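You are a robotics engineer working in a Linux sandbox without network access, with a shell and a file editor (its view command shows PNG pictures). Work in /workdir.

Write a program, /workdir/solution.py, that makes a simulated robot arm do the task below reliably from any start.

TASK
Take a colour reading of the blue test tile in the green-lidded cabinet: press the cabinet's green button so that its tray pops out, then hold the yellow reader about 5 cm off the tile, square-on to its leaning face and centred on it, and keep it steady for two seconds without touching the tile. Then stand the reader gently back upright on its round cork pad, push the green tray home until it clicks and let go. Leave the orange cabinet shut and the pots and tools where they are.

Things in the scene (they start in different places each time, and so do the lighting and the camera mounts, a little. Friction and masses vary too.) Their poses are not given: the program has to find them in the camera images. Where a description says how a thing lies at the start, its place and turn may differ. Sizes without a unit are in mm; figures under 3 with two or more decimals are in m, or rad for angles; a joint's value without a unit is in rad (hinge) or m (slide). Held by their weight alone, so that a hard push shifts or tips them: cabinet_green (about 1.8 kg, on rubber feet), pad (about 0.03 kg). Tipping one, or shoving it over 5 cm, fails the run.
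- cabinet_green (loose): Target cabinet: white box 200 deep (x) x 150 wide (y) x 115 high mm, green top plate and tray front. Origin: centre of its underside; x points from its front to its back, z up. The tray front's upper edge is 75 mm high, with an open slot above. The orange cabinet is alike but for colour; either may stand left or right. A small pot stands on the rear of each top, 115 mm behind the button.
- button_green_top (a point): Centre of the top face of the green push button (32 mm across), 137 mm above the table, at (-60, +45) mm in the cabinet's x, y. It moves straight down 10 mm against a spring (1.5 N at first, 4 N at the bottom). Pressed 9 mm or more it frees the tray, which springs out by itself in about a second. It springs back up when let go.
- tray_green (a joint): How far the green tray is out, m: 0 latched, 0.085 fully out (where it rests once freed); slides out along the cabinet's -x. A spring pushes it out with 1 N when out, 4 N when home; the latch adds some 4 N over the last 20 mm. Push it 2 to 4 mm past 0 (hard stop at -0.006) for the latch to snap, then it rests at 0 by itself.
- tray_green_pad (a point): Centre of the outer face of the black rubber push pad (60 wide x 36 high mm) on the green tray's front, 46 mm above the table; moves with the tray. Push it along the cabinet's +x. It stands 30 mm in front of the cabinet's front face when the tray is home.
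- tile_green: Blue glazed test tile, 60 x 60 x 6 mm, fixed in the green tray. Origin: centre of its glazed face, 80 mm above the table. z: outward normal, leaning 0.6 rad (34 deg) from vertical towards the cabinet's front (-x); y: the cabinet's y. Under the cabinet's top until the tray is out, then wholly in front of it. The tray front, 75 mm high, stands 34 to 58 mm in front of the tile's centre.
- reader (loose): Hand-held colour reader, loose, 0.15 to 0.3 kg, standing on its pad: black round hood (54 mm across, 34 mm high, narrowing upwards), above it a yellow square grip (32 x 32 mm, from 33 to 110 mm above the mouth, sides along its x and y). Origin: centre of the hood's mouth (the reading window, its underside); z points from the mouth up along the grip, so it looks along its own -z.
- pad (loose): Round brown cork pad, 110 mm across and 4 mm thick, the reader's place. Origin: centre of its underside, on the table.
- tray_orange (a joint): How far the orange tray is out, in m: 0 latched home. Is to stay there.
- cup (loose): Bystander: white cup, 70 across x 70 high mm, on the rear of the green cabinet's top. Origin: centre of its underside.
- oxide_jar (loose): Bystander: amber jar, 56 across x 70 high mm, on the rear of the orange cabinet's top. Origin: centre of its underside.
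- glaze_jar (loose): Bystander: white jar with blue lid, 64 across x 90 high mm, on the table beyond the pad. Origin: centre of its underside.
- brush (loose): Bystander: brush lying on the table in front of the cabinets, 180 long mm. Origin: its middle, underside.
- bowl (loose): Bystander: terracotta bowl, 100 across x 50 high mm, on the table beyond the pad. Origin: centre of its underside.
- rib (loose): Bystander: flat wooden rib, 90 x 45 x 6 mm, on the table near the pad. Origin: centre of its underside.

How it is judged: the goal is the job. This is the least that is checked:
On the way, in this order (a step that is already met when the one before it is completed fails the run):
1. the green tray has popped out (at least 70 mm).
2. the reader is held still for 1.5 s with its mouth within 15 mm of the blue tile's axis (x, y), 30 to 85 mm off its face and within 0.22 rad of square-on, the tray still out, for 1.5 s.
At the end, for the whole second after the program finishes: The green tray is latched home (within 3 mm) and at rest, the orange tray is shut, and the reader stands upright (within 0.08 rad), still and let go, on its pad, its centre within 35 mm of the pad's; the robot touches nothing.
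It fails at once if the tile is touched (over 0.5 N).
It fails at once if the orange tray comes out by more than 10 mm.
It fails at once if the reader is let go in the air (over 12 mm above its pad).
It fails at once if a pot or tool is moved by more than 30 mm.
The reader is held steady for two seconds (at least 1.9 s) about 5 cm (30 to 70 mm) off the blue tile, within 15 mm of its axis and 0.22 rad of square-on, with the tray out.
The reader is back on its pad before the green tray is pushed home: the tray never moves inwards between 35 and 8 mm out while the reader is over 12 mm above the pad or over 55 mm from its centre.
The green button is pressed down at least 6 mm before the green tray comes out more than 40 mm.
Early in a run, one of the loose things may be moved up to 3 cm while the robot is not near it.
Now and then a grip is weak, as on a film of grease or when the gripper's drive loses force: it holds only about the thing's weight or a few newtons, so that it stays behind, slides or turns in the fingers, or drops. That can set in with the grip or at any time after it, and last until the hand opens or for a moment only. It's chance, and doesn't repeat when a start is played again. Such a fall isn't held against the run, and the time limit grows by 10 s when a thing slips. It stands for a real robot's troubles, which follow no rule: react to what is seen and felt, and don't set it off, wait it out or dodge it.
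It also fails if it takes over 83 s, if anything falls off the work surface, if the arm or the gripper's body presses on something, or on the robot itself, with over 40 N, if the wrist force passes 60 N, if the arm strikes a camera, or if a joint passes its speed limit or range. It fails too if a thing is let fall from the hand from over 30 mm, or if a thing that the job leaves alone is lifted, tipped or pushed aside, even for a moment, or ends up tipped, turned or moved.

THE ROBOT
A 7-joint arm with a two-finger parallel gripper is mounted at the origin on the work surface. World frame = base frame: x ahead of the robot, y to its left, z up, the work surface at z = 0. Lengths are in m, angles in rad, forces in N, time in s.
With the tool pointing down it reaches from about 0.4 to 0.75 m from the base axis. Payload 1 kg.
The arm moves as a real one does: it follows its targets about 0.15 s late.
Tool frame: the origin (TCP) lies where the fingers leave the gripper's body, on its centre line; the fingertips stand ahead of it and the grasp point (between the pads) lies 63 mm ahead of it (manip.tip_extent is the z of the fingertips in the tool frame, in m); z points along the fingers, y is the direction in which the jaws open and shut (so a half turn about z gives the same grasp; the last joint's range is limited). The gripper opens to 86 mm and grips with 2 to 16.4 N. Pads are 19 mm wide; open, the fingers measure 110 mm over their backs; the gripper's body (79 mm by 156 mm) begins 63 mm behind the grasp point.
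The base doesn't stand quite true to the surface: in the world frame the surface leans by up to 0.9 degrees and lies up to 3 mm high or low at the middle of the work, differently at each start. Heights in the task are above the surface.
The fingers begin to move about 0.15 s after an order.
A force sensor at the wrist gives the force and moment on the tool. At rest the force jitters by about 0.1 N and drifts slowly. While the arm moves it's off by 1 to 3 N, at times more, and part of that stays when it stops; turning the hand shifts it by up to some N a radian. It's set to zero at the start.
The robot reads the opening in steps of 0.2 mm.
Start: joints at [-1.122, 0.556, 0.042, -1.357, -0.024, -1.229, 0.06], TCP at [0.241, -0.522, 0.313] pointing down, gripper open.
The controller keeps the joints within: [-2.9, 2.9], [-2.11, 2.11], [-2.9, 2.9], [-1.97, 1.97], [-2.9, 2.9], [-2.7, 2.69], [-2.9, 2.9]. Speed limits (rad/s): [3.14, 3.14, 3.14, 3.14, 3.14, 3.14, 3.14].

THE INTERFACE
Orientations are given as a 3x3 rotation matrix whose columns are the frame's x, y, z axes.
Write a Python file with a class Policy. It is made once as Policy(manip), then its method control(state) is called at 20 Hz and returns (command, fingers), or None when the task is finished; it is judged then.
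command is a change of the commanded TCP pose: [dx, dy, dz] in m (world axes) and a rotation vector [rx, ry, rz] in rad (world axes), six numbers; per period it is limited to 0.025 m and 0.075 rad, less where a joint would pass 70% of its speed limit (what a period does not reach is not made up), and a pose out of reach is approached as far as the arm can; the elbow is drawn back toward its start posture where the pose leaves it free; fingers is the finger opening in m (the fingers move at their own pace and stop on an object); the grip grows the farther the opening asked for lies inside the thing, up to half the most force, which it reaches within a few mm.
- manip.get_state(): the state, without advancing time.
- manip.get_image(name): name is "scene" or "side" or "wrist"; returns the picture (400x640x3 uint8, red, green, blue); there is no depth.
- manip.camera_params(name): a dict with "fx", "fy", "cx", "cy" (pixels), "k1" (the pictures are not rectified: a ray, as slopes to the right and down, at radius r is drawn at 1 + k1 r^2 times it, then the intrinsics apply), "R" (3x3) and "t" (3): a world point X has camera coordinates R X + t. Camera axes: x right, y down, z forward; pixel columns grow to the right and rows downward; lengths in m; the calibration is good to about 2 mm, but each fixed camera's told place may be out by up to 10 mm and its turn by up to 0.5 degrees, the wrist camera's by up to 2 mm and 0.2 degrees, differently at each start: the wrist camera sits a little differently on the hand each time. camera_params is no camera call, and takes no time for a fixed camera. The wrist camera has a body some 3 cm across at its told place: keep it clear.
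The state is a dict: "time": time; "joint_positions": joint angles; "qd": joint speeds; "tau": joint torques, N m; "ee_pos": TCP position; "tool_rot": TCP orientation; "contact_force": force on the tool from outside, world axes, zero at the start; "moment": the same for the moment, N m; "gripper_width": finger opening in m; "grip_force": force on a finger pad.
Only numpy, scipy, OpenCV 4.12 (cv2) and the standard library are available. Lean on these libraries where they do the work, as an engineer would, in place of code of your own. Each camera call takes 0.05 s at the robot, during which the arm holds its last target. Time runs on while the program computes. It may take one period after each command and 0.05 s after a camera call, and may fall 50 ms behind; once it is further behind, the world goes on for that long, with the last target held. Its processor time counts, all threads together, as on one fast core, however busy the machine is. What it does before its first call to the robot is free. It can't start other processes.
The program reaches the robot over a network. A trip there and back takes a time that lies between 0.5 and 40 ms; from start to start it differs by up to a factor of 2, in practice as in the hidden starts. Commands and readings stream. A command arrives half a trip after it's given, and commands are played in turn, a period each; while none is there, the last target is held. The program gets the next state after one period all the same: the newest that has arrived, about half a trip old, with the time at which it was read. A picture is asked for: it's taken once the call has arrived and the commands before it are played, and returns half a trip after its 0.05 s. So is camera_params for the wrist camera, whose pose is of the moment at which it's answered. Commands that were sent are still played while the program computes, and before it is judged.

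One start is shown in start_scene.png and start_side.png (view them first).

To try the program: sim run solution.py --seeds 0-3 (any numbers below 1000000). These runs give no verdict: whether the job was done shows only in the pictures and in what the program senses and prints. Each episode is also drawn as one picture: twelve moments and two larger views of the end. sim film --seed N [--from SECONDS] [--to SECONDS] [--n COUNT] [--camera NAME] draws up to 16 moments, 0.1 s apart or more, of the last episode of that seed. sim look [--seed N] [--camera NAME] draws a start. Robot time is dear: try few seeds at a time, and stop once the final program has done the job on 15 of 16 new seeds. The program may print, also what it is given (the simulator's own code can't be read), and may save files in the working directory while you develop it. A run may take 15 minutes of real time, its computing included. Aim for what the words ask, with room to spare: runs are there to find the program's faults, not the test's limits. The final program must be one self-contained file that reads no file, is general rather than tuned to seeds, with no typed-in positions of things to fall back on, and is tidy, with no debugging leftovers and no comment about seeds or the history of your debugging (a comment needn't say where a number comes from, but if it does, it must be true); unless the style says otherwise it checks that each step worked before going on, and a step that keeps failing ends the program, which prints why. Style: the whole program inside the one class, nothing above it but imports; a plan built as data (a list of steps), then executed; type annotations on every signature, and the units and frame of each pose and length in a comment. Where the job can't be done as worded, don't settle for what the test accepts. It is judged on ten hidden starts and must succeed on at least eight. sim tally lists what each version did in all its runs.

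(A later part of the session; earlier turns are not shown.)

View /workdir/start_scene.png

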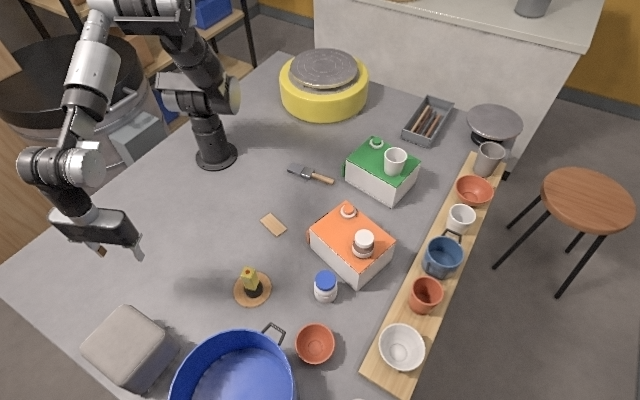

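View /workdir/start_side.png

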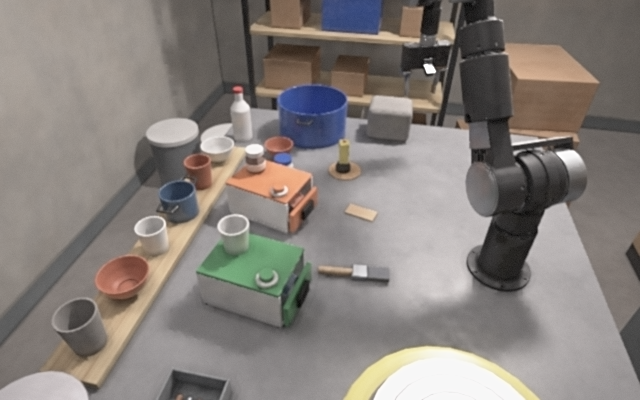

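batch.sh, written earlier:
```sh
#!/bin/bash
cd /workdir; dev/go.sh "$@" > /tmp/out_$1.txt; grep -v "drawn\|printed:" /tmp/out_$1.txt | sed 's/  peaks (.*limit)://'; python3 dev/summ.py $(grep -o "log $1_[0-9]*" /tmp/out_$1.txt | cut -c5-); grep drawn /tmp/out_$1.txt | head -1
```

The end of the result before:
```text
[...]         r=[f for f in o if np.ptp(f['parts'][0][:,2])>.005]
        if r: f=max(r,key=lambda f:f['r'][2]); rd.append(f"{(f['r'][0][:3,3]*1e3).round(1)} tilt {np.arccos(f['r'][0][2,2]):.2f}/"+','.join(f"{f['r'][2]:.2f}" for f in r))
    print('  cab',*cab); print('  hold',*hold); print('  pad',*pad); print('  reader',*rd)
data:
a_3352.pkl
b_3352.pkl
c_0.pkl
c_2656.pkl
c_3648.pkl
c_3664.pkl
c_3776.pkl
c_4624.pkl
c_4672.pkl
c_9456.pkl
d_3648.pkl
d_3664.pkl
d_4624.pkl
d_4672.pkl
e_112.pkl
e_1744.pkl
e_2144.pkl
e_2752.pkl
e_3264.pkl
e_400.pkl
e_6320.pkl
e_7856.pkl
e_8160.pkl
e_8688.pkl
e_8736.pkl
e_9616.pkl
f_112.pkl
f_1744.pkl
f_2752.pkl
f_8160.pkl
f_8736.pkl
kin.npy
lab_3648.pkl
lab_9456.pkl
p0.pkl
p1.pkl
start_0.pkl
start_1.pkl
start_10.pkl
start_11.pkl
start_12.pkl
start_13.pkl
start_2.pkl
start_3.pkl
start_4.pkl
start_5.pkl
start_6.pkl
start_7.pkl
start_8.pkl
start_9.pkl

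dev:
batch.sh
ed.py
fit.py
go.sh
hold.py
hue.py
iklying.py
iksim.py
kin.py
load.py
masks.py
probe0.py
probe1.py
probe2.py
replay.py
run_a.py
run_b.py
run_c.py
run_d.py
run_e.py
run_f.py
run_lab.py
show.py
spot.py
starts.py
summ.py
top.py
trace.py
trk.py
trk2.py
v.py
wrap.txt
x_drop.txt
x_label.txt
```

```bash
cd /workdir && dev/batch.sh g 12-15 dev/x_drop.txt
```

```text
seed 12: stopped at 63.20 s: the arm or the gripper's body pressed on something with over 40 N (arm forearm on table_c0) (63.2 s, 2.87 s of it while the program computed)
 {'wrist_N': 13.53, 'joint_speed': 0.69}
    log g_3776
    21.4 s: 'read tile' failed: the reader slipped during the reading.
    22.1 s: 'pick reader' failed: the reader fell out of the hand.
    37.9 s: 'pick reader' failed: the reader fell over again.
seed 13: ran (76.08 s, 3.89 s of it while the program computed)
 {'wrist_N': 11.37, 'joint_speed': 0.42}
    log g_2656
    21.1 s: 'read tile' failed: the reader slipped during the reading.
    21.6 s: 'pick reader' failed: the reader fell out of the hand.
    Done after 74.6 s.
seed 14: ran (44.62 s, 2.73 s of it while the program computed)
 {'wrist_N': 12.97, 'joint_speed': 0.38}
    log g_0
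    15.9 s: 'pick reader' failed: the reader did not come along.
    33.1 s: 'return reader' failed: the reader fell out of the hand.
    39.3 s: 'pick reader' failed: the fingers did not close on the reader's grip.
    41.4 s: 'pick reader' failed: the reader lies too near the base.
    43.0 s: 'pick reader' failed: the reader lies too near the base.
    Giving up: 'pick reader' failed 4 times.
seed 15: ran (79.47 s, 3.36 s of it while the program computed)
 {'wrist_N': 13.69, 'joint_speed': 0.4}
    log g_9456
    18.1 s: 'read tile' failed: the reader fell out of the hand.
    Done after 78.0 s.
4 run
## g_3776 6.9 pick reader 14.3 read tile 21.8 pick reader 22.3 pick reader 38.4 pick reader | q3 -0.21 1.22 q4max 1.65 q6max -0.55 q7 -2.7 1.56
  cab [682 -37   3]-0.10/1.00 [682 -36   2]-0.10/0.86 [684 -36   3]-0.11/0.72
  hold 1,61,0.59 2,62,0.58 2,62,0.58 1,61,0.58 1,61,0.58 -2,94,0.57 -8,122,-0.95 -7,128,-0.91 1,97,0.89 2,97,0.91
  pad [ 562.9 -332.8    8.4]/0.63 [ 626.6 -327.     5.5]/0.20 [ 564.3 -330.3    8.5]/0.71 [ 565.1 -331.2   10.3]/0.70 [ 558.1 -338.9   10.2]/0.62 [ 562.6 -331.9    8.7]/0.64
  reader [ 566.5 -321.9    8.3] tilt 0.01/0.97,0.97,0.97,0.22,0.51,1.00,1.00,1.00,0.22,0.47 [290.5   7.1  24.3] tilt 1.66/0.74,0.74,0.74,0.98,0.81,0.74,0.74,0.74,0.98,0.81 [ 664.6 -274.    35. ] tilt 1.70/0.20,0.14,0.20,0.98,1.00,0.14,0.14,0.14,0.98,1.00 [ 541.6 -354.2   29.9] tilt 1.70/0.34,0.36,0.36,0.99,0.84,0.48,0.48,0.49,0.99,0.91 [ 558.4 -334.6    8.1] tilt 0.00/0.83,0.82,0.83,0.28,0.47,0.99,0.99,1.00,0.22,0.45
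## g_2656 7.6 pick reader 15.1 read tile 21.6 pick reader 21.8 pick reader 46.7 read tile 54.8 return reader 63.9 close tray | q3 -0.9 0.41 q4max -1.24 q6max -0.43 q7 -1.28 1.32
  cab [685  56   0]-0.07/0.99 [685  57   0]-0.07/0.86 [686  63   0]-0.07/1.00 [686  60   0]-0.07/1.00 [685  59   0]-0.07/0.84 [683  58  -2]-0.07/1.00
  hold 3,61,0.61 3,62,0.61 5,63,0.63 5,63,0.60 5,63,0.60 5,63,0.59 -0,80,0.85 1,102,1.32 3,102,1.33 3,60,0.62 5,60,0.62 4,61,0.64 5,62,0.61 5,61,0.61 5,61,0.61 5,61,0.61 4,61,0.61 5,61,0.62 4,61,0.62
  pad [ 488.2 -222.7    3.3]/0.66 [ 488.5 -223.6    3.3]/0.64 [ 485.2 -222.5    2.4]/0.79 [ 488.4 -223.5    3.4]/0.62
  reader [ 483.  -216.3    4.2] tilt 0.01/0.94,0.94,0.94,0.45,0.46,1.00,1.00,1.00,0.50,0.36 [328.  -27.7  24.2] tilt 1.68/0.45,0.45,0.45,0.95,0.92,0.45,0.45,0.45,0.95,0.92 [ 487.  -219.9    2.7] tilt 0.00/0.93,0.93,0.93,0.23,0.29,1.00,1.00,1.00,0.20,0.23 [ 487.7 -220.5    3.1] tilt 0.00/0.99,0.99,0.99,0.55,0.74,1.00,1.00,1.00,0.50,0.64
## g_0 7.1 pick reader 16.2 pick reader 23.5 read tile 31.1 return reader 33.4 pick reader 39.5 pick reader 42.0 pick reader | q3 -0.26 0.43 q4max -1.27 q6max -0.75 q7 -0.38 0.93
  cab [634   9   0]0.14/1.00 [634   8   1]0.14/0.87 [634  10   0]0.14/0.92
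  hold 1,60,0.61 -3,72,0.59 1,61,0.62 2,61,0.61 2,62,0.60 2,62,0.61 2,62,0.61 1,61,0.60 2,62,0.61 1,61,0.60 2,62,0.61
  pad [ 468.1 -224.7    2.4]/0.64 [ 467.2 -225.3    2.8]/0.65
  reader [ 468.3 -214.9    4.8] tilt 0.01/1.00,1.00,1.00,0.47,0.34,0.81,0.80,0.82,0.26,0.43 [ 467.6 -221.3    5. ] tilt 0.01/0.94,0.94,0.94,0.52,0.27,0.99,0.99,0.99,0.29,0.28 [ 307.2 -163.8   24.3] tilt 1.70/0.28,0.43,0.27,0.96,0.80 [ 177.4 -131.7   23.5] tilt 1.64/0.50,0.50,0.49,0.97,0.84,0.50,0.50,0.49,0.97,0.84 [ 177.7 -128.6   19.9] tilt 1.58/0.48,0.48,0.36,0.97,0.82,0.48,0.48,0.36,0.97,0.82
## g_9456 7.9 pick reader 16.4 read tile 18.4 pick reader 46.3 read tile 56.0 return reader 66.7 close tray | q3 -0.23 0.7 q4max -0.51 q6max -0.5 q7 0.0 1.9
  cab [657 152   0]-0.15/1.00 [656 153   0]-0.15/0.86 [658 154   0]-0.15/0.94 [654 152  -1]-0.15/0.86 [655 153  -2]-0.15/1.00
  hold -2,61,0.61 -1,61,0.61 1,96,1.45 5,95,1.45 -1,61,0.62 0,62,0.61 -1,62,0.61 -1,62,0.61 -0,62,0.61 0,63,0.61 -0,62,0.62 -1,62,0.61 -0,62,0.61 -0,62,0.62 -0,62,0.62
  pad [ 442.9 -425.8   -3.5]/0.64 [ 442.7 -417.2   -4.2]/0.61 [ 440.3 -423.1   -4.5]/0.73 [ 442.2 -418.9   -4.4]/0.65
  reader [ 439.7 -416.5   -2.7] tilt 0.01/1.00,1.00,1.00,0.52,0.38,1.00,1.00,1.00,0.52,0.37 [ 487.2 -318.3   24.9] tilt 1.68/0.26,0.25,0.25,0.99,0.96,0.25,0.25,0.25,0.99,0.96 [ 438.8 -414.9   -3.5] tilt 0.01/0.94,0.94,0.94,0.25,0.53,1.00,1.00,1.00,0.24,0.49 [ 439.4 -418.9   -3.4] tilt 0.01/0.93,0.93,0.93,0.26,0.54,1.00,1.00,1.00,0.22,0.47
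seed 12 drawn, picture: /workdir/pics/film_60_12.png
```

View /workdir/pics/film_60_12.png

```bash
cd /workdir && cat dev/trace.py; python3 dev/trace.py g_3776 26 63.2 10 q; sim film --seed 12 --from 26 --to 40 --n 16
```

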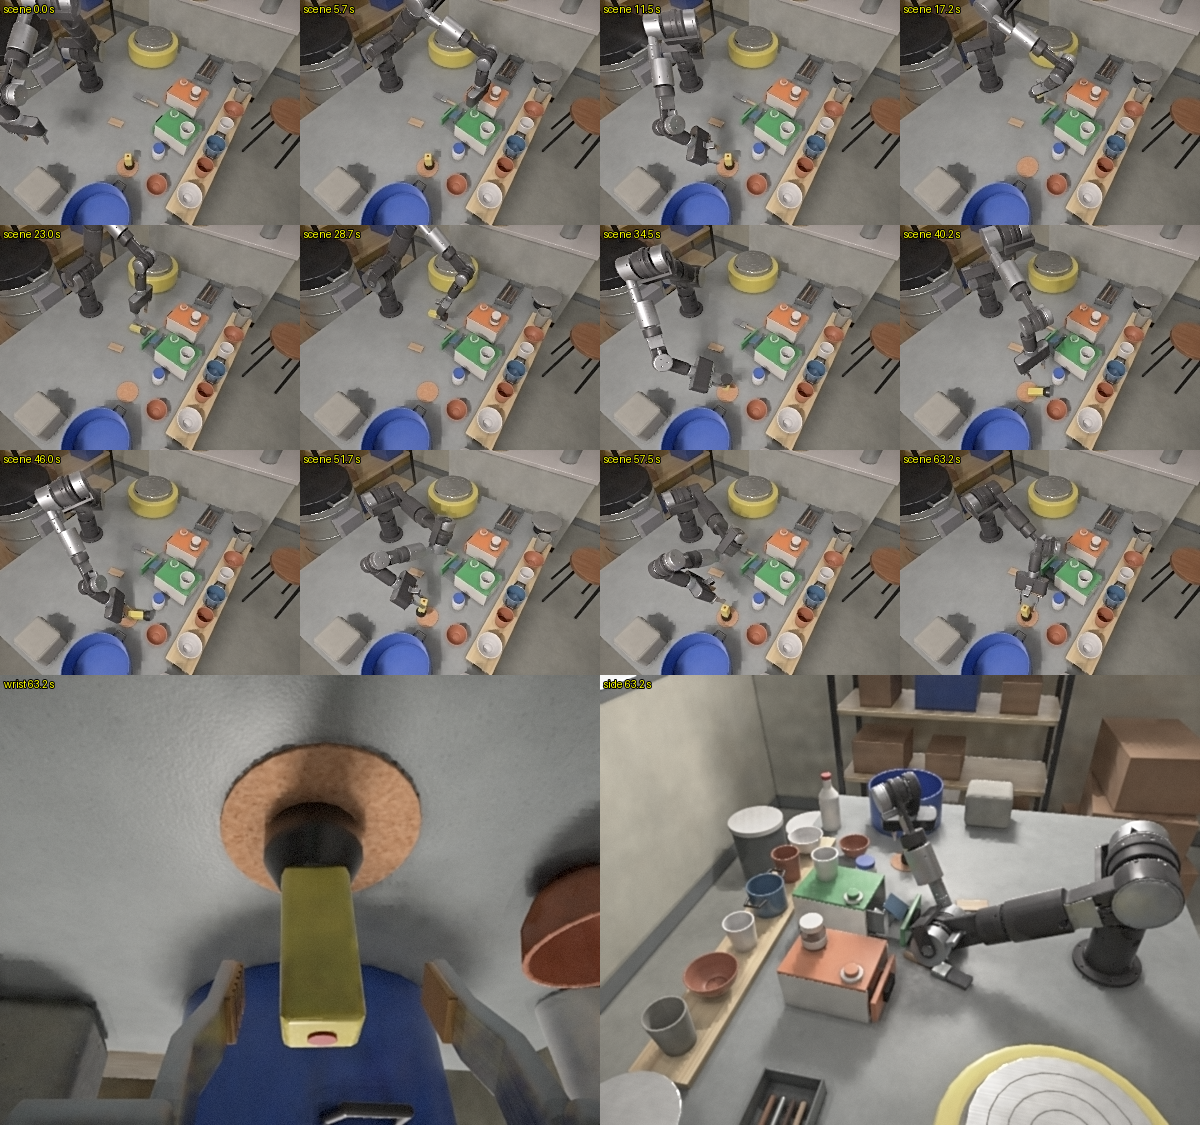

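```text
import sys,pickle,numpy as np
np.set_printoptions(precision=4,suppress=True,linewidth=200)
sys.path.insert(0,'dev'); from load import load; d=load(sys.argv[1]); a,b=map(float,sys.argv[2:4]); st=int(sys.argv[4]) if len(sys.argv)>4 else 1
for s in [s for s in d['log'] if a<=s['time']<=b][::st]:
    print(f"{s['time']:.2f}",(s['ee_pos']*1000).round(1),'F',s['contact_force'].round(1),'M',s['moment'].round(2),f"w {s['gripper_width']*1000:.1f} g {s['grip_force']:.1f}",'c',None if s['cmd'] is None else (s['cmd'][:3]*1000).round(1),*(['q',s['joint_positions'].round(2)] if len(sys.argv)>5 else []))
26.01 [416.4  31.4  99.3] F [ 0.6 -0.2  0.5] M [ 0.11 -0.27 -0.02] w 70.0 g 0.0 c [-0.6 -0.2 -1.3] q [ 0.14  0.76  0.02 -1.8  -0.05 -0.99  0.02]
26.51 [412.5  30.1  92.2] F [ 2.2  0.4 12.2] M [ 0.56  0.32 -0.13] w 70.0 g 6.0 c [0. 0. 0.] q [ 0.14  0.78  0.01 -1.81 -0.04 -0.97  0.01]
27.01 [411.1  30.1  90.4] F [ 0.9 -0.3  1.4] M [ 0.1  -0.27 -0.  ] w 32.2 g 8.1 c [0.  0.  1.3] q [ 0.15  0.78 -0.   -1.81 -0.04 -0.96  0.  ]
27.51 [411.   30.  119.9] F [ 0.2 -0.1 -2.1] M [ 0.13 -0.41 -0.02] w 32.2 g 8.1 c [0.  0.  5.9] q [ 0.16  0.73 -0.01 -1.8  -0.03 -1.03 -0.  ]
28.01 [411.6  30.1 179.9] F [ 0.2 -0.5 -2.1] M [ 0.13 -0.38 -0.03] w 32.2 g 8.1 c [0.  0.  5.8] q [ 0.16  0.63 -0.02 -1.76 -0.02 -1.16 -0.01]
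28.51 [411.7  30.1 219.8] F [ 0.2 -0.5 -1.8] M [ 0.12 -0.39 -0.01] w 32.2 g 8.1 c [0. 0. 0.] q [ 0.17  0.56 -0.02 -1.73 -0.02 -1.26 -0.02]
29.27 [410.4  30.1 232.4] F [ 1.6 -0.9 -2.7] M [ 0.13 -0.45 -0.01] w 32.2 g 8.1 c [-3.2 -0.6 11.5] q [ 0.17  0.55 -0.03 -1.71 -0.02 -1.3  -0.02]
29.77 [391.9  17.9 324.3] F [-0.9  0.1 -1.3] M [ 0.12 -0.39 -0.06] w 32.2 g 8.1 c [ 7.8 -9.3 -0.2] q [ 0.12  0.46 -0.03 -1.59  0.03 -1.61 -0.03]
30.27 [451.9 -75.3 331.5] F [ 0.9 -0.6 -3.4] M [-0.16 -0.15 -0.01] w 32.2 g 8.1 c [  4.9 -11.3  -0.3] q [-0.17  0.41 -0.04 -1.55  0.17 -1.37 -0.46]
30.77 [ 495.2 -188.9  332.3] F [ 1.1  0.  -2.7] M [-0.3   0.29 -0.01] w 32.2 g 8.1 c [  1.9 -12.2  -0.3] q [-0.53  0.42  0.03 -1.54  0.46 -1.14 -1.02]
31.27 [ 510.6 -311.6  328.1] F [ 2.2  0.6 -1.7] M [-0.36  0.61 -0.04] w 32.2 g 8.1 c [-0.3 -7.6 -4.9] q [-0.92  0.52  0.18 -1.47  0.79 -1.1  -1.6 ]
31.77 [ 510.8 -365.9  256.4] F [ 1.3 -0.5 -2.2] M [-0.39  0.78 -0.  ] w 32.2 g 8.1 c [ 0.   0.  -4.9] q [-1.08  0.69  0.27 -1.48  0.92 -1.03 -1.93]
32.47 [ 512.8 -364.   215.4] F [ 0.8 -0.4 -2.2] M [-0.37  0.75 -0.01] w 32.2 g 8.1 c [-0.   0.  -0.4] q [-1.11  0.75  0.31 -1.51  0.93 -0.97 -2.  ]
32.97 [ 512.2 -363.6  195.4] F [ 0.2 -0.3 -1.8] M [-0.37  0.76 -0.  ] w 32.2 g 8.1 c [-0.   0.1 -4.1] q [-1.12  0.78  0.33 -1.53  0.93 -0.94 -2.02]
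33.47 [ 512.2 -363.2  169.5] F [ 0.7 -0.2 -2. ] M [-0.38  0.76 -0.  ] w 32.2 g 8.1 c [0. 0. 0.] q [-1.13  0.82  0.35 -1.54  0.93 -0.91 -2.06]
33.97 [ 512.2 -363.2  166.7] F [ 0.9 -0.3 -2. ] M [-0.38  0.76 -0.02] w 32.2 g 8.1 c [-0.  -0.  -0.5] q [-1.14  0.83  0.36 -1.54  0.92 -0.9  -2.06]
34.47 [ 512.  -363.4  161.8] F [ 0.8 -0.4 -1.9] M [-0.37  0.75  0.  ] w 32.2 g 8.1 c [-0.  -0.  -0.5] q [-1.15  0.83  0.37 -1.54  0.92 -0.89 -2.07]
34.97 [ 512.  -363.5  156.9] F [ 0.8 -0.6 -1.8] M [-0.38  0.76 -0.  ] w 32.2 g 8.1 c [-0.  -0.  -0.5] q [-1.15  0.84  0.38 -1.55  0.91 -0.88 -2.07]
35.47 [ 511.9 -363.7  153.6] F [ 0.8 -0.5 -2.1] M [-0.38  0.74  0.  ] w 32.2 g 8.1 c [0. 0. 0.] q [-1.16  0.85  0.39 -1.55  0.91 -0.87 -2.08]
35.97 [ 511.4 -364.   153.9] F [ 1.2 -0.1 -0.2] M [-0.2   0.45 -0.01] w 85.3 g 0.0 c [-7.6 -4.5  7.3] q [-1.17  0.85  0.4  -1.55  0.9  -0.87 -2.07]
36.47 [ 466.8 -389.   234.1] F [-0.5  0.2  1.3] M [-0.2   0.44 -0.01] w 85.5 g 0.0 c [4.2 2.2 1. ] q [-1.21  0.69  0.34 -1.55  0.84 -0.99 -1.89]
36.97 [ 504.4 -364.2  253.7] F [-0.5  0.7 -1.2] M [-0.04  0.35  0.02] w 85.5 g 0.0 c [4.2 2.6 0.8] q [-0.83  0.61  0.09 -1.47  0.56 -0.89 -1.09]
37.47 [ 547.1 -338.1  264.8] F [ 0.5 -1.   0.6] M [ 0.01  0.07 -0.01] w 85.5 g 0.0 c [1.6 1.2 0.3] q [-0.49  0.74 -0.13 -1.18  0.21 -1.14 -0.25]
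38.23 [ 561.4 -331.5  268.1] F [-0.3 -0.2 -0.1] M [ 0.04 -0.03 -0.01] w 85.5 g 0.0 c [0. 0. 0.] q [-0.44  0.8  -0.12 -1.06  0.09 -1.29 -0.02]
38.86 [ 564.5 -328.8  269.2] F [-1.4 -1.8  0.1] M [-0.01  0.02 -0.02] w 85.5 g 0.0 c [ 6.3 10.4  0.5] q [-0.45  0.8  -0.09 -1.07  0.06 -1.28  0.  ]
39.36 [ 597.5 -273.9  271.7] F [-0.2 -1.1  0.2] M [ 0.01  0.   -0.01] w 85.5 g 0.0 c [0. 0. 0.] q [-0.38  0.79 -0.03 -1.07  0.02 -1.28  0.02]
40.17 [ 588.  -284.6  257.7] F [ 0.3 -0.  -0.4] M [ 0.06  0.02 -0.02] w 70.0 g 0.0 c [-4.7 -5.  -6. ] q [-0.43  0.74  0.02 -1.18  0.03 -1.15 -0.13]
40.67 [ 539.8 -333.3  199.6] F [ 0.9  0.1 -0.2] M [-0.02  0.23 -0.01] w 70.0 g 0.0 c [-5.1 -4.3 -6. ] q [-0.78  0.67  0.25 -1.52  0.21 -0.74 -0.91]
41.17 [ 497.8 -371.5  156.8] F [ 0.5 -0.5 -0.2] M [-0.13  0.39 -0.03] w 70.0 g 0.0 c [0. 0. 0.] q [-1.15  0.73  0.53 -1.64  0.35 -0.64 -1.6 ]
41.67 [ 499.8 -363.8  148.4] F [ 0.8 -0.2  0.3] M [-0.11  0.38 -0.01] w 70.0 g 0.0 c [0. 0. 0.] q [-1.14  0.74  0.52 -1.64  0.4  -0.65 -1.66]
42.17 [ 500.6 -365.3  147.6] F [ 0.4  0.1 -0. ] M [-0.12  0.34 -0.01] w 70.0 g 0.0 c [0. 0. 0.] q [-1.12  0.75  0.49 -1.63  0.42 -0.66 -1.68]
42.67 [ 501.8 -366.4  150.3] F [ 0.6 -0.5  0.1] M [-0.11  0.39  0.  ] w 70.0 g 0.0 c [ 2.8  1.2 -4.1] q [-1.1   0.74  0.46 -1.62  0.45 -0.66 -1.7 ]
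43.17 [ 528.3 -354.   110.5] F [ 0.3 -0.5  0.3] M [-0.1   0.36 -0.01] w 70.0 g 0.0 c [ 1.2  0.6 -1.8] q [-1.04  0.82  0.44 -1.59  0.46 -0.59 -1.71]
43.67 [ 537.1 -350.4   97.3] F [ 0.8 -0.2  0.3] M [-0.11  0.37 -0.01] w 70.0 g 0.0 c [-0.1  0.3 -0.8] q [-1.02  0.85  0.43 -1.58  0.47 -0.57 -1.72]
44.17 [ 537.1 -348.8   93.7] F [ 0.7 -0.2  0.1] M [-0.12  0.35 -0.01] w 70.0 g 0.0 c [ 0.7  0.3 -1.1] q [-1.01  0.86  0.42 -1.58  0.48 -0.57 -1.73]
44.67 [ 543.6 -345.3   83.2] F [ 0.6 -0.  -0.1] M [-0.11  0.35 -0.01] w 70.0 g 0.0 c [ 0.7  0.3 -1.1] q [-0.99  0.88  0.42 -1.56  0.49 -0.56 -1.73]
45.17 [ 547.1 -344.1   77.8] F [ 0.8 -0.3  0.1] M [-0.11  0.35 -0.01] w 67.0 g 0.0 c [0. 0. 0.] q [-0.98  0.89  0.41 -1.56  0.49 -0.55 -1.74]
45.67 [ 547.3 -344.3   77.8] F [ 1.1 -0.7  0.2] M [-0.14  0.32 -0.04] w 32.6 g 7.9 c [0.  0.  2.4] q [-0.98  0.89  0.41 -1.55  0.5  -0.55 -1.74]
46.17 [ 546.9 -343.4  112.7] F [ 0.9 -0.7 -2.1] M [-0.26  0.63 -0.02] w 31.9 g 8.2 c [0.  0.  5.9] q [-0.97  0.83  0.39 -1.55  0.5  -0.61 -1.71]
46.67 [ 547.3 -343.4  172.8] F [ 1.2 -0.4 -2.2] M [-0.26  0.63 -0.01] w 31.9 g 8.2 c [0.  0.  5.4] q [-0.95  0.74  0.36 -1.52  0.5  -0.71 -1.64]
47.17 [ 546.9 -343.7  206.9] F [ 0.7 -0.2 -2.4] M [-0.28  0.62 -0.02] w 31.9 g 8.2 c [0. 0. 0.] q [-0.94  0.69  0.35 -1.5   0.49 -0.78 -1.6 ]
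47.90 [ 547.1 -344.2  217.5] F [-0.5 -0.4 -2.3] M [-0.27  0.62 -0.01] w 31.9 g 8.2 c [1.1 0.5 3. ] q [-0.9   0.68  0.3  -1.47  0.46 -0.82 -1.5 ]
48.40 [ 560.6 -335.6  253.7] F [ 0.8 -0.2 -2. ] M [-0.16  0.22 -0.01] w 31.9 g 8.2 c [1.1 0.5 2.8] q [-0.63  0.76  0.1  -1.14  0.16 -1.23 -0.83]
48.90 [ 572.  -333.2  282.1] F [-0.   0.4 -2. ] M [-0.15 -0.24 -0.02] w 31.9 g 8.2 c [1.1 0.6 2.8] q [-0.54  1.03  0.13 -0.56 -0.06 -1.93 -0.31]
49.40 [ 575.4 -329.3  280.4] F [-0.2  0.2 -1.5] M [-0.24 -0.43 -0.01] w 31.9 g 8.2 c [-1.6 -0.4  0.2] q [-0.63  1.18  0.95 -0.26 -0.76 -2.37 -0.01]
49.90 [ 559.6 -336.3  283.3] F [ 0.   0.2 -2.2] M [-0.49 -0.23 -0.01] w 31.9 g 8.2 c [-1.6 -0.4  0.1] q [-0.57  1.31  0.84  0.23 -0.51 -2.53  0.4 ]
50.40 [ 541.7 -340.3  286.6] F [-0.3  0.9 -2. ] M [-0.6   0.11 -0.  ] w 31.9 g 8.2 c [-1.6 -0.3  0.1] q [-0.51  1.36  0.98  0.68 -0.56 -2.57  0.81]
50.90 [ 525.  -343.4  288.1] F [-0.   1.1 -1.4] M [-0.47  0.43 -0.01] w 31.9 g 8.2 c [-1.6 -0.3  0.1] q [-0.42  1.37  1.05  1.07 -0.68 -2.47  1.13]
51.40 [ 511.9 -343.9  270. ] F [ 0.5  2.3 -0.4] M [-0.2   0.57  0.  ] w 31.9 g 8.2 c [ -0.   -0.  -12.4] q [-0.32  1.4   1.05  1.37 -0.77 -2.31  1.39]
51.90 [ 510.7 -345.3  179.6] F [ 0.8  0.9 -2.4] M [-0.23  0.68 -0.01] w 31.9 g 8.2 c [0. 0. 0.] q [-0.3   1.55  1.1   1.45 -0.71 -2.24  1.36]
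52.40 [ 511.9 -344.3  174.9] F [ 0.4  1.  -3. ] M [-0.22  0.72  0.  ] w 31.9 g 8.2 c [0.4 0.2 1.7] q [-0.3   1.55  1.12  1.46 -0.69 -2.23  1.4 ]
52.90 [ 515.3 -343.9  195.4] F [ 0.5  0.7 -1.2] M [-0.22  0.74 -0.02] w 31.9 g 8.2 c [0. 0. 0.] q [-0.3   1.49  1.2   1.52 -0.65 -2.21  1.54]
53.60 [ 516.6 -342.6  189.8] F [ 0.6  0.8 -1.4] M [-0.23  0.76 -0.02] w 31.9 g 8.2 c [-0.7 -0.8 -4.7] q [-0.3   1.51  1.2   1.53 -0.63 -2.22  1.56]
54.10 [ 509.9 -349.6  155.2] F [ 0.3  0.9 -1.8] M [-0.24  0.81 -0.02] w 31.9 g 8.2 c [0. 0. 0.] q [-0.31  1.57  1.22  1.54 -0.58 -2.21  1.53]
54.60 [ 510.  -349.7  151.3] F [ 0.5  1.  -1.8] M [-0.23  0.8  -0.01] w 31.9 g 8.2 c [-0.  -0.  -0.5] q [-0.31  1.58  1.21  1.54 -0.57 -2.21  1.54]
55.10 [ 509.5 -350.2  147.4] F [ 0.3  0.9 -1.9] M [-0.21  0.78 -0.02] w 31.9 g 8.2 c [-0.  -0.  -0.5] q [-0.32  1.59  1.21  1.54 -0.55 -2.21  1.55]
55.60 [ 509.3 -350.2  144.1] F [-0.6  1.4  2.6] M [0.04 0.34 0.13] w 31.9 g 8.2 c [0. 0. 0.] q [-0.32  1.6   1.2   1.54 -0.54 -2.21  1.55]
56.10 [ 509.3 -350.5  143.1] F [ 1.  1. -0.] M [-0.14  0.48 -0.02] w 84.6 g 0.0 c [-5.8 -1.6  4.9] q [-0.32  1.61  1.2   1.54 -0.53 -2.21  1.55]
56.60 [ 459.1 -365.4  222.3] F [-0.3  1.7  1.4] M [-0.14  0.48 -0.03] w 85.5 g 0.0 c [2.3 0.4 1.9] q [-0.4   1.51  1.1   1.57 -0.58 -2.4   1.54]
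57.10 [ 477.4 -361.7  256.2] F [0.  2.1 0.8] M [-0.25  0.38 -0.01] w 85.5 g 0.0 c [2.5 0.5 0.5] q [-0.45  1.5   0.95  1.35 -0.49 -2.52  1.27]
57.60 [ 502.7 -356.1  261. ] F [-0.9  0.7  0.5] M [-0.26  0.2  -0.01] w 85.5 g 0.0 c [2.5 0.7 0.5] q [-0.46  1.55  0.74  1.15 -0.39 -2.57  0.89]
58.10 [ 525.2 -351.8  265.8] F [-0.8  0.1  0.5] M [-0.19  0.05 -0.  ] w 85.5 g 0.0 c [2.5 0.8 0.5] q [-0.46  1.59  0.49  1.02 -0.32 -2.56  0.45]
58.60 [ 550.9 -342.9  268.5] F [-0.3 -0.7  0.1] M [-0.02 -0.01 -0.  ] w 85.5 g 0.0 c [0.5 0.2 0.1] q [-0.44  1.64  0.24  1.   -0.31 -2.5  -0.03]
59.37 [ 558.  -338.4  269.4] F [-0.1 -0.3  0.1] M [ 0.03 -0.02 -0.  ] w 85.5 g 0.0 c [-0.1  0.5 -0.4] q [-0.41  1.65  0.24  1.   -0.38 -2.46 -0.18]
59.87 [ 557.4 -327.3  264. ] F [ 0.7  0.5 -0.9] M [ 0.08 -0.04 -0.01] w 70.0 g 0.0 c [-0.4  2.3 -1.9] q [-0.39  1.68  0.17  1.02 -0.41 -2.47 -0.48]
60.37 [ 555.1 -306.7  245.7] F [ 8.9 -8.4 -5.4] M [-0.63 -0.74 -0.22] w 70.0 g 0.0 c [-0.5  2.2 -1.9] q [-0.38  1.8  -0.    1.16 -0.44 -2.48 -1.04]
60.87 [ 547.3 -282.3  227.4] F [ 0.6 -0.5 -0.4] M [ 0.29 -0.03 -0.02] w 70.0 g 0.0 c [-0.6  2.2 -1.9] q [-0.37  1.93 -0.14  1.37 -0.48 -2.48 -1.61]
61.37 [ 541.4 -260.8  209.1] F [ 0.9 -0.1 -0.1] M [ 0.37  0.08 -0.04] w 70.0 g 0.0 c [-0.5  1.7 -1.5] q [-0.36  2.06 -0.21  1.59 -0.51 -2.41 -2.18]
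61.87 [ 538.3 -247.7  198.6] F [1.1 0.  0.5] M [ 0.36  0.14 -0.04] w 70.0 g 0.0 c [0. 0. 0.] q [-0.23  2.09 -0.04  1.65 -0.68 -2.29 -2.58]
62.37 [ 536.6 -250.8  191.4] F [1.1 0.2 0.3] M [ 0.36  0.14 -0.04] w 70.0 g 0.0 c [0. 0. 0.] q [-0.17  2.08  0.06  1.62 -0.77 -2.22 -2.65]
62.87 [ 539.5 -258.9  183.4] F [1.2 1.1 0.8] M [ 0.36  0.13 -0.03] w 70.0 g 0.0 c [ 0.9 -3.2 -4.8] q [-0.14  2.07  0.14  1.6  -0.82 -2.15 -2.68]
picture: /workdir/pics/part_4_12.png
```

View /workdir/pics/part_4_12.png

```bash
cd /workdir && cat dev/show.py dev/load.py dev/wrap.txt; python3 - <<'E'
import sys; sys.path.insert(0,'dev')
from load import load
d=load('g_3776')
for i,s in enumerate(d['shots']): print(i,s['name'],round(s['state']['time'],1) if 'state' in s else s.keys())
E
```

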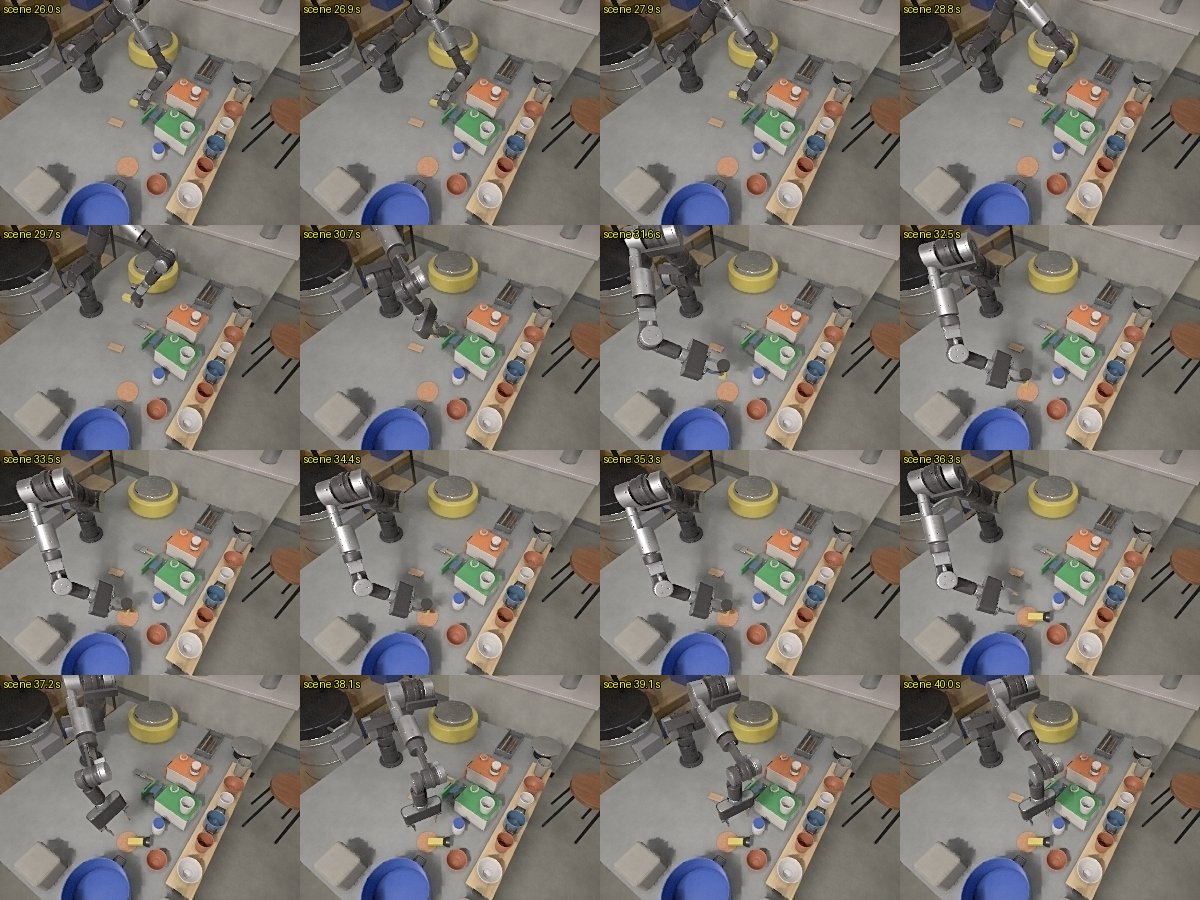

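```text
import sys,pickle,cv2,numpy as np
sys.path.insert(0,'dev'); from fit import proj
np.set_printoptions(precision=4,suppress=True,linewidth=170)
sys.path.insert(0,'dev'); from load import load; d=load(sys.argv[1]); print(*d['notes'],sep=' | ')
sel=[int(a) for a in sys.argv[2].split(',')] if len(sys.argv)>2 else None
ims=[]
for i,s in enumerate(d['shots']):
    im=s['im'][...,::-1].copy(); p=s.get('p')
    for f in s['fits']:
        T,e,sc=f['r'][:3]; txt=f"{i} {s['t']:.1f} {s['name']} sc {sc:.2f} dt {f['dt']:.2f} p {T[:3,3]} rv {cv2.Rodrigues(T[:3,:3])[0].ravel()} {e}"
        if f['held'] is not None:
            D=np.linalg.inv(f['start'])@T; txt+=f" | dev {D[:3,3]*1000} {cv2.Rodrigues(D[:3,:3])[0].ravel()}"
        print(txt)
        if sc>=0.55 and sc>=max(g["r"][2] for g in s["fits"] if g["r"][2]<9 or sc==9)-0.45:
          for X in f['parts']:
            h=X[cv2.convexHull(proj(p,X).astype('f4'),returnPoints=False)[:,0]]
            pts=np.vstack([np.linspace(a,b,10) for a,b in zip(h,np.roll(h,-1,0))])
            cv2.polylines(im,[proj(p,pts).clip(-2000,2000).round().astype('i4')],True,(255,0,255),1)
    if sel is None or i in sel: ims.append(cv2.putText(im,f"{i} {s['t']:.1f}",(5,20),0,0.7,(0,0,255),2))
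nc=3 if len(ims)<=12 else 5
ims+=[ims[0]*0]*(-len(ims)%nc)
M=np.vstack([np.hstack(ims[k:k+nc]) for k in range(0,len(ims),nc)])
cv2.imwrite('m1.png',cv2.resize(M,None,fx=1920/M.shape[1],fy=1920/M.shape[1],interpolation=cv2.INTER_AREA))
import pickle
def load(k):
    d=dict(log=[],shots=[],notes=[]); f=open(f'/workdir/data/{k}.pkl','rb')
    while True:
        try: a=pickle.load(f)
        except Exception: return d
        if isinstance(a,dict): return a
        for n,x in zip(d,a): d[n]+=x

Base = Policy
import pickle, time, os, traceback
class Rec:
    def __init__(s, m, o): s.m, s.o, s.tip_extent = m, o, m.tip_extent
    def get_image(s, n):
        im = s.m.get_image(n); s.o.shots.append(dict(t=s.o.state['time'], name=n, im=im, fits=[], state=s.o.state)); return im
    def camera_params(s, n):
        p = s.m.camera_params(n)
        if s.o.shots: s.o.shots[-1]['p'] = p
        return p
    def get_state(s): return s.m.get_state()
class Policy(Base):
    def __init__(s, m):
        s.shots, s.log, s.notes = [], [], []
        np.set_printoptions(precision=4, suppress=True, linewidth=160)
        Base.__init__(s, Rec(m, s))
    def execute(s, plan):
        def wrap(st):
            def act():
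                s.notes.append(f"{s.state['time']:.1f} == {st.name}")
                yield from st.action()
            return st._replace(action=act)
        return Base.execute(s, [wrap(st) for st in plan])
    def fit(s, outlines, shape, start, spread, *a, **k):
        t = time.process_time(); r = Base.fit(s, outlines, shape, start, spread, *a, **k)
        s.shots[-1]['fits'].append(dict(r=r, start=start, parts=[s.apply(r[0], p) for p in shape(r[1])], dt=time.process_time()-t, held=s.held, pts=outlines[-1][1]))
        return r
    def track(s, view, h):
        t = time.process_time(); r = Base.track(s, view, h); T = view.pose @ np.linalg.inv(s.mount)
        s.shots[-1]['fits'].append(dict(r=(T @ r, s.grip_numbers(r)*[1e3,1e3,1e3,1], 9), start=T @ h, parts=[s.apply(T @ r, q) for q in (s.grip, s.hood)], dt=time.process_time()-t, held=None, h0=h)); s.shots[-1]['mount'] = s.mount
        return r
    def control(s, st):
        try: c = Base.control(s, st)
        except Exception: traceback.print_exc(); print(traceback.format_exc()); c = None
        s.log.append(dict(st, cmd=None if c is None else c[0], fingers=s.fingers, held=s.held))
        if s.shots and 'p' in s.shots[0]:
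            if not hasattr(s, 'f'):
                s.key = '%s_%d' % (TAG, abs(hash(float(s.shots[0]['p']['t'][0]))) % 10000); s.f = open(f'/workdir/data/{s.key}.pkl', 'wb'); s.n = [0, 0, 0]; print('log', s.key)
            pickle.dump((s.log[s.n[0]:], s.shots[s.n[1]:], s.notes[s.n[2]:]), s.f); s.f.flush(); s.n = [len(s.log), len(s.shots), len(s.notes)]
        return c
0 scene 0.0
1 side 0.0
2 wrist 2.5
3 wrist 6.9
4 scene 6.9
5 side 6.9
6 wrist 8.7
7 wrist 13.3
8 wrist 14.3
9 wrist 18.4
10 wrist 20.6
11 wrist 20.9
12 wrist 21.4
13 scene 22.3
14 side 22.3
15 wrist 23.2
16 wrist 28.7
17 wrist 32.2
18 wrist 37.9
19 scene 38.4
20 side 38.4
21 wrist 39.4
22 wrist 47.3
23 wrist 53.0
24 wrist 59.0
```

```bash
cd /workdir && python3 dev/show.py g_3776 12,15,16,17,22,23 | cut -c1-170 | tail -40
```

View /workdir/m1.png

```text
15 23.2 wrist sc 0.81 dt 0.02 p [0.4209 0.028  0.0315] rv [ 2.2553  0.181  -2.0318] []
16 28.7 wrist sc 9.00 dt 0.18 p [0.2714 0.0048 0.129 ] rv [-0.1367  1.3521  0.1326] [ -8.089   -1.4857 121.7917  -0.9471]
17 32.2 wrist sc 9.00 dt 0.11 p [ 0.567  -0.3319  0.0522] rv [ 0.0092 -0.0366  0.5207] [ -7.25    -1.1982 127.7057  -0.912 ]
17 32.2 wrist sc 0.20 dt 0.01 p [ 0.6266 -0.327   0.0055] rv [-0.0001 -0.0001 -0.    ] [] | dev [31.1849  0.5561 -0.027 ] [-0.0001 -0.0001 -0.    ]
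18 37.9 wrist sc 0.71 dt 0.01 p [ 0.5643 -0.3303  0.0085] rv [ 0.0001 -0.      0.    ] []
18 37.9 wrist sc 0.20 dt 0.03 p [ 0.6179 -0.3191  0.009 ] rv [-0.0033 -0.0013 -0.37  ] []
18 37.9 wrist sc 0.14 dt 0.02 p [ 0.6136 -0.3223  0.0091] rv [-0.0028 -0.002  -0.2177] []
18 37.9 wrist sc 0.20 dt 0.03 p [ 0.6182 -0.3187  0.0089] rv [-0.003   0.0012  1.1657] []
18 37.9 wrist sc 0.98 dt 0.01 p [ 0.544  -0.3523  0.0339] rv [-0.4729  1.6226  0.4651] []
18 37.9 wrist sc 1.00 dt 0.01 p [ 0.6646 -0.274   0.035 ] rv [ 2.0421  0.6033 -1.8025] []
18 37.9 wrist sc 0.14 dt 0.01 p [ 0.6122 -0.3231  0.009 ] rv [-0.0028 -0.0024 -0.1942] []
18 37.9 wrist sc 0.14 dt 0.01 p [ 0.6122 -0.3232  0.009 ] rv [-0.0022 -0.0027 -0.1427] []
18 37.9 wrist sc 0.14 dt 0.02 p [ 0.6125 -0.323   0.0091] rv [-0.0039  0.0011  1.3145] []
18 37.9 wrist sc 0.98 dt 0.01 p [ 0.5441 -0.3531  0.0361] rv [-0.4983  1.6091  0.4441] []
18 37.9 wrist sc 1.00 dt 0.02 p [ 0.6645 -0.2741  0.0359] rv [ 2.0003  0.5735 -1.8119] []
21 39.4 wrist sc 0.70 dt 0.01 p [ 0.5651 -0.3312  0.0103] rv [-0.     -0.0001 -0.    ] []
21 39.4 wrist sc 0.34 dt 0.02 p [ 0.6172 -0.307   0.0108] rv [ 0.0018 -0.0065  0.5425] []
21 39.4 wrist sc 0.36 dt 0.01 p [ 0.6165 -0.3075  0.0108] rv [ 0.0016 -0.0068  0.5422] []
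21 39.4 wrist sc 0.36 dt 0.02 p [ 0.6156 -0.3081  0.0108] rv [ 0.0011 -0.0067  0.5433] []
21 39.4 wrist sc 0.99 dt 0.02 p [ 0.5452 -0.3517  0.0357] rv [-0.4883  1.624   0.4113] []
21 39.4 wrist sc 0.84 dt 0.02 p [ 0.6592 -0.2793  0.0324] rv [ 2.0458  0.5498 -1.7617] []
21 39.4 wrist sc 0.48 dt 0.03 p [ 0.6118 -0.3107  0.0108] rv [ 0.0035 -0.0054  0.5396] []
21 39.4 wrist sc 0.48 dt 0.03 p [ 0.6117 -0.3107  0.0108] rv [ 0.0034 -0.0056  0.5415] []
21 39.4 wrist sc 0.49 dt 0.03 p [ 0.6118 -0.3106  0.0109] rv [ 0.0035 -0.0054  0.5403] []
21 39.4 wrist sc 0.99 dt 0.02 p [ 0.5416 -0.3542  0.0299] rv [-0.5482  1.6211  0.3712] []
21 39.4 wrist sc 0.91 dt 0.01 p [ 0.6597 -0.2782  0.0313] rv [ 2.0369  0.5094 -1.7324] []
22 47.3 wrist sc 9.00 dt 0.14 p [ 0.661  -0.2761  0.1476] rv [ 0.3603 -1.4802  0.5048] [ 1.116  -1.4099 97.2288  0.8942]
23 53.0 wrist sc 9.00 dt 0.11 p [ 0.5641 -0.3326  0.0594] rv [-0.0255 -0.0051 -2.8792] [ 2.1045 -1.5254 97.2756  0.9093]
23 53.0 wrist sc 0.62 dt 0.02 p [ 0.5581 -0.3389  0.0102] rv [-0.0003 -0.0001  0.    ] [] | dev [-8.3247 -2.6618 -0.0276] [-0.0003 -0.0001  0.    ]
24 59.0 wrist sc 0.64 dt 0.01 p [ 0.5626 -0.3319  0.0087] rv [ 0.0001 -0.0001 -0.    ] []
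24 59.0 wrist sc 0.83 dt 0.02 p [ 0.5583 -0.3347  0.0084] rv [-0.0013 -0.0003  0.2515] []
24 59.0 wrist sc 0.82 dt 0.01 p [ 0.5583 -0.3347  0.0085] rv [-0.0011 -0.      0.2544] []
24 59.0 wrist sc 0.83 dt 0.03 p [ 0.5583 -0.3347  0.0084] rv [-0.0012  0.0008  1.8217] []
24 59.0 wrist sc 0.28 dt 0.02 p [ 0.4748 -0.3056  0.0326] rv [ 0.2568  1.6604 -0.2098] []
24 59.0 wrist sc 0.47 dt 0.02 p [ 0.6007 -0.3352  0.0355] rv [ 2.3232 -0.1958 -2.0985] []
24 59.0 wrist sc 0.99 dt 0.01 p [ 0.5584 -0.3346  0.0081] rv [-0.0034 -0.0028  0.2466] []
24 59.0 wrist sc 0.99 dt 0.02 p [ 0.5584 -0.3346  0.0081] rv [-0.0034 -0.0027  0.2472] []
24 59.0 wrist sc 1.00 dt 0.02 p [ 0.5584 -0.3346  0.0081] rv [-0.0049  0.0005  1.8166] []
24 59.0 wrist sc 0.22 dt 0.01 p [ 0.4749 -0.3049  0.0326] rv [ 0.266   1.6616 -0.2227] []
24 59.0 wrist sc 0.45 dt 0.02 p [ 0.6015 -0.3302  0.0353] rv [ 2.2908 -0.1132 -2.0603] []
```

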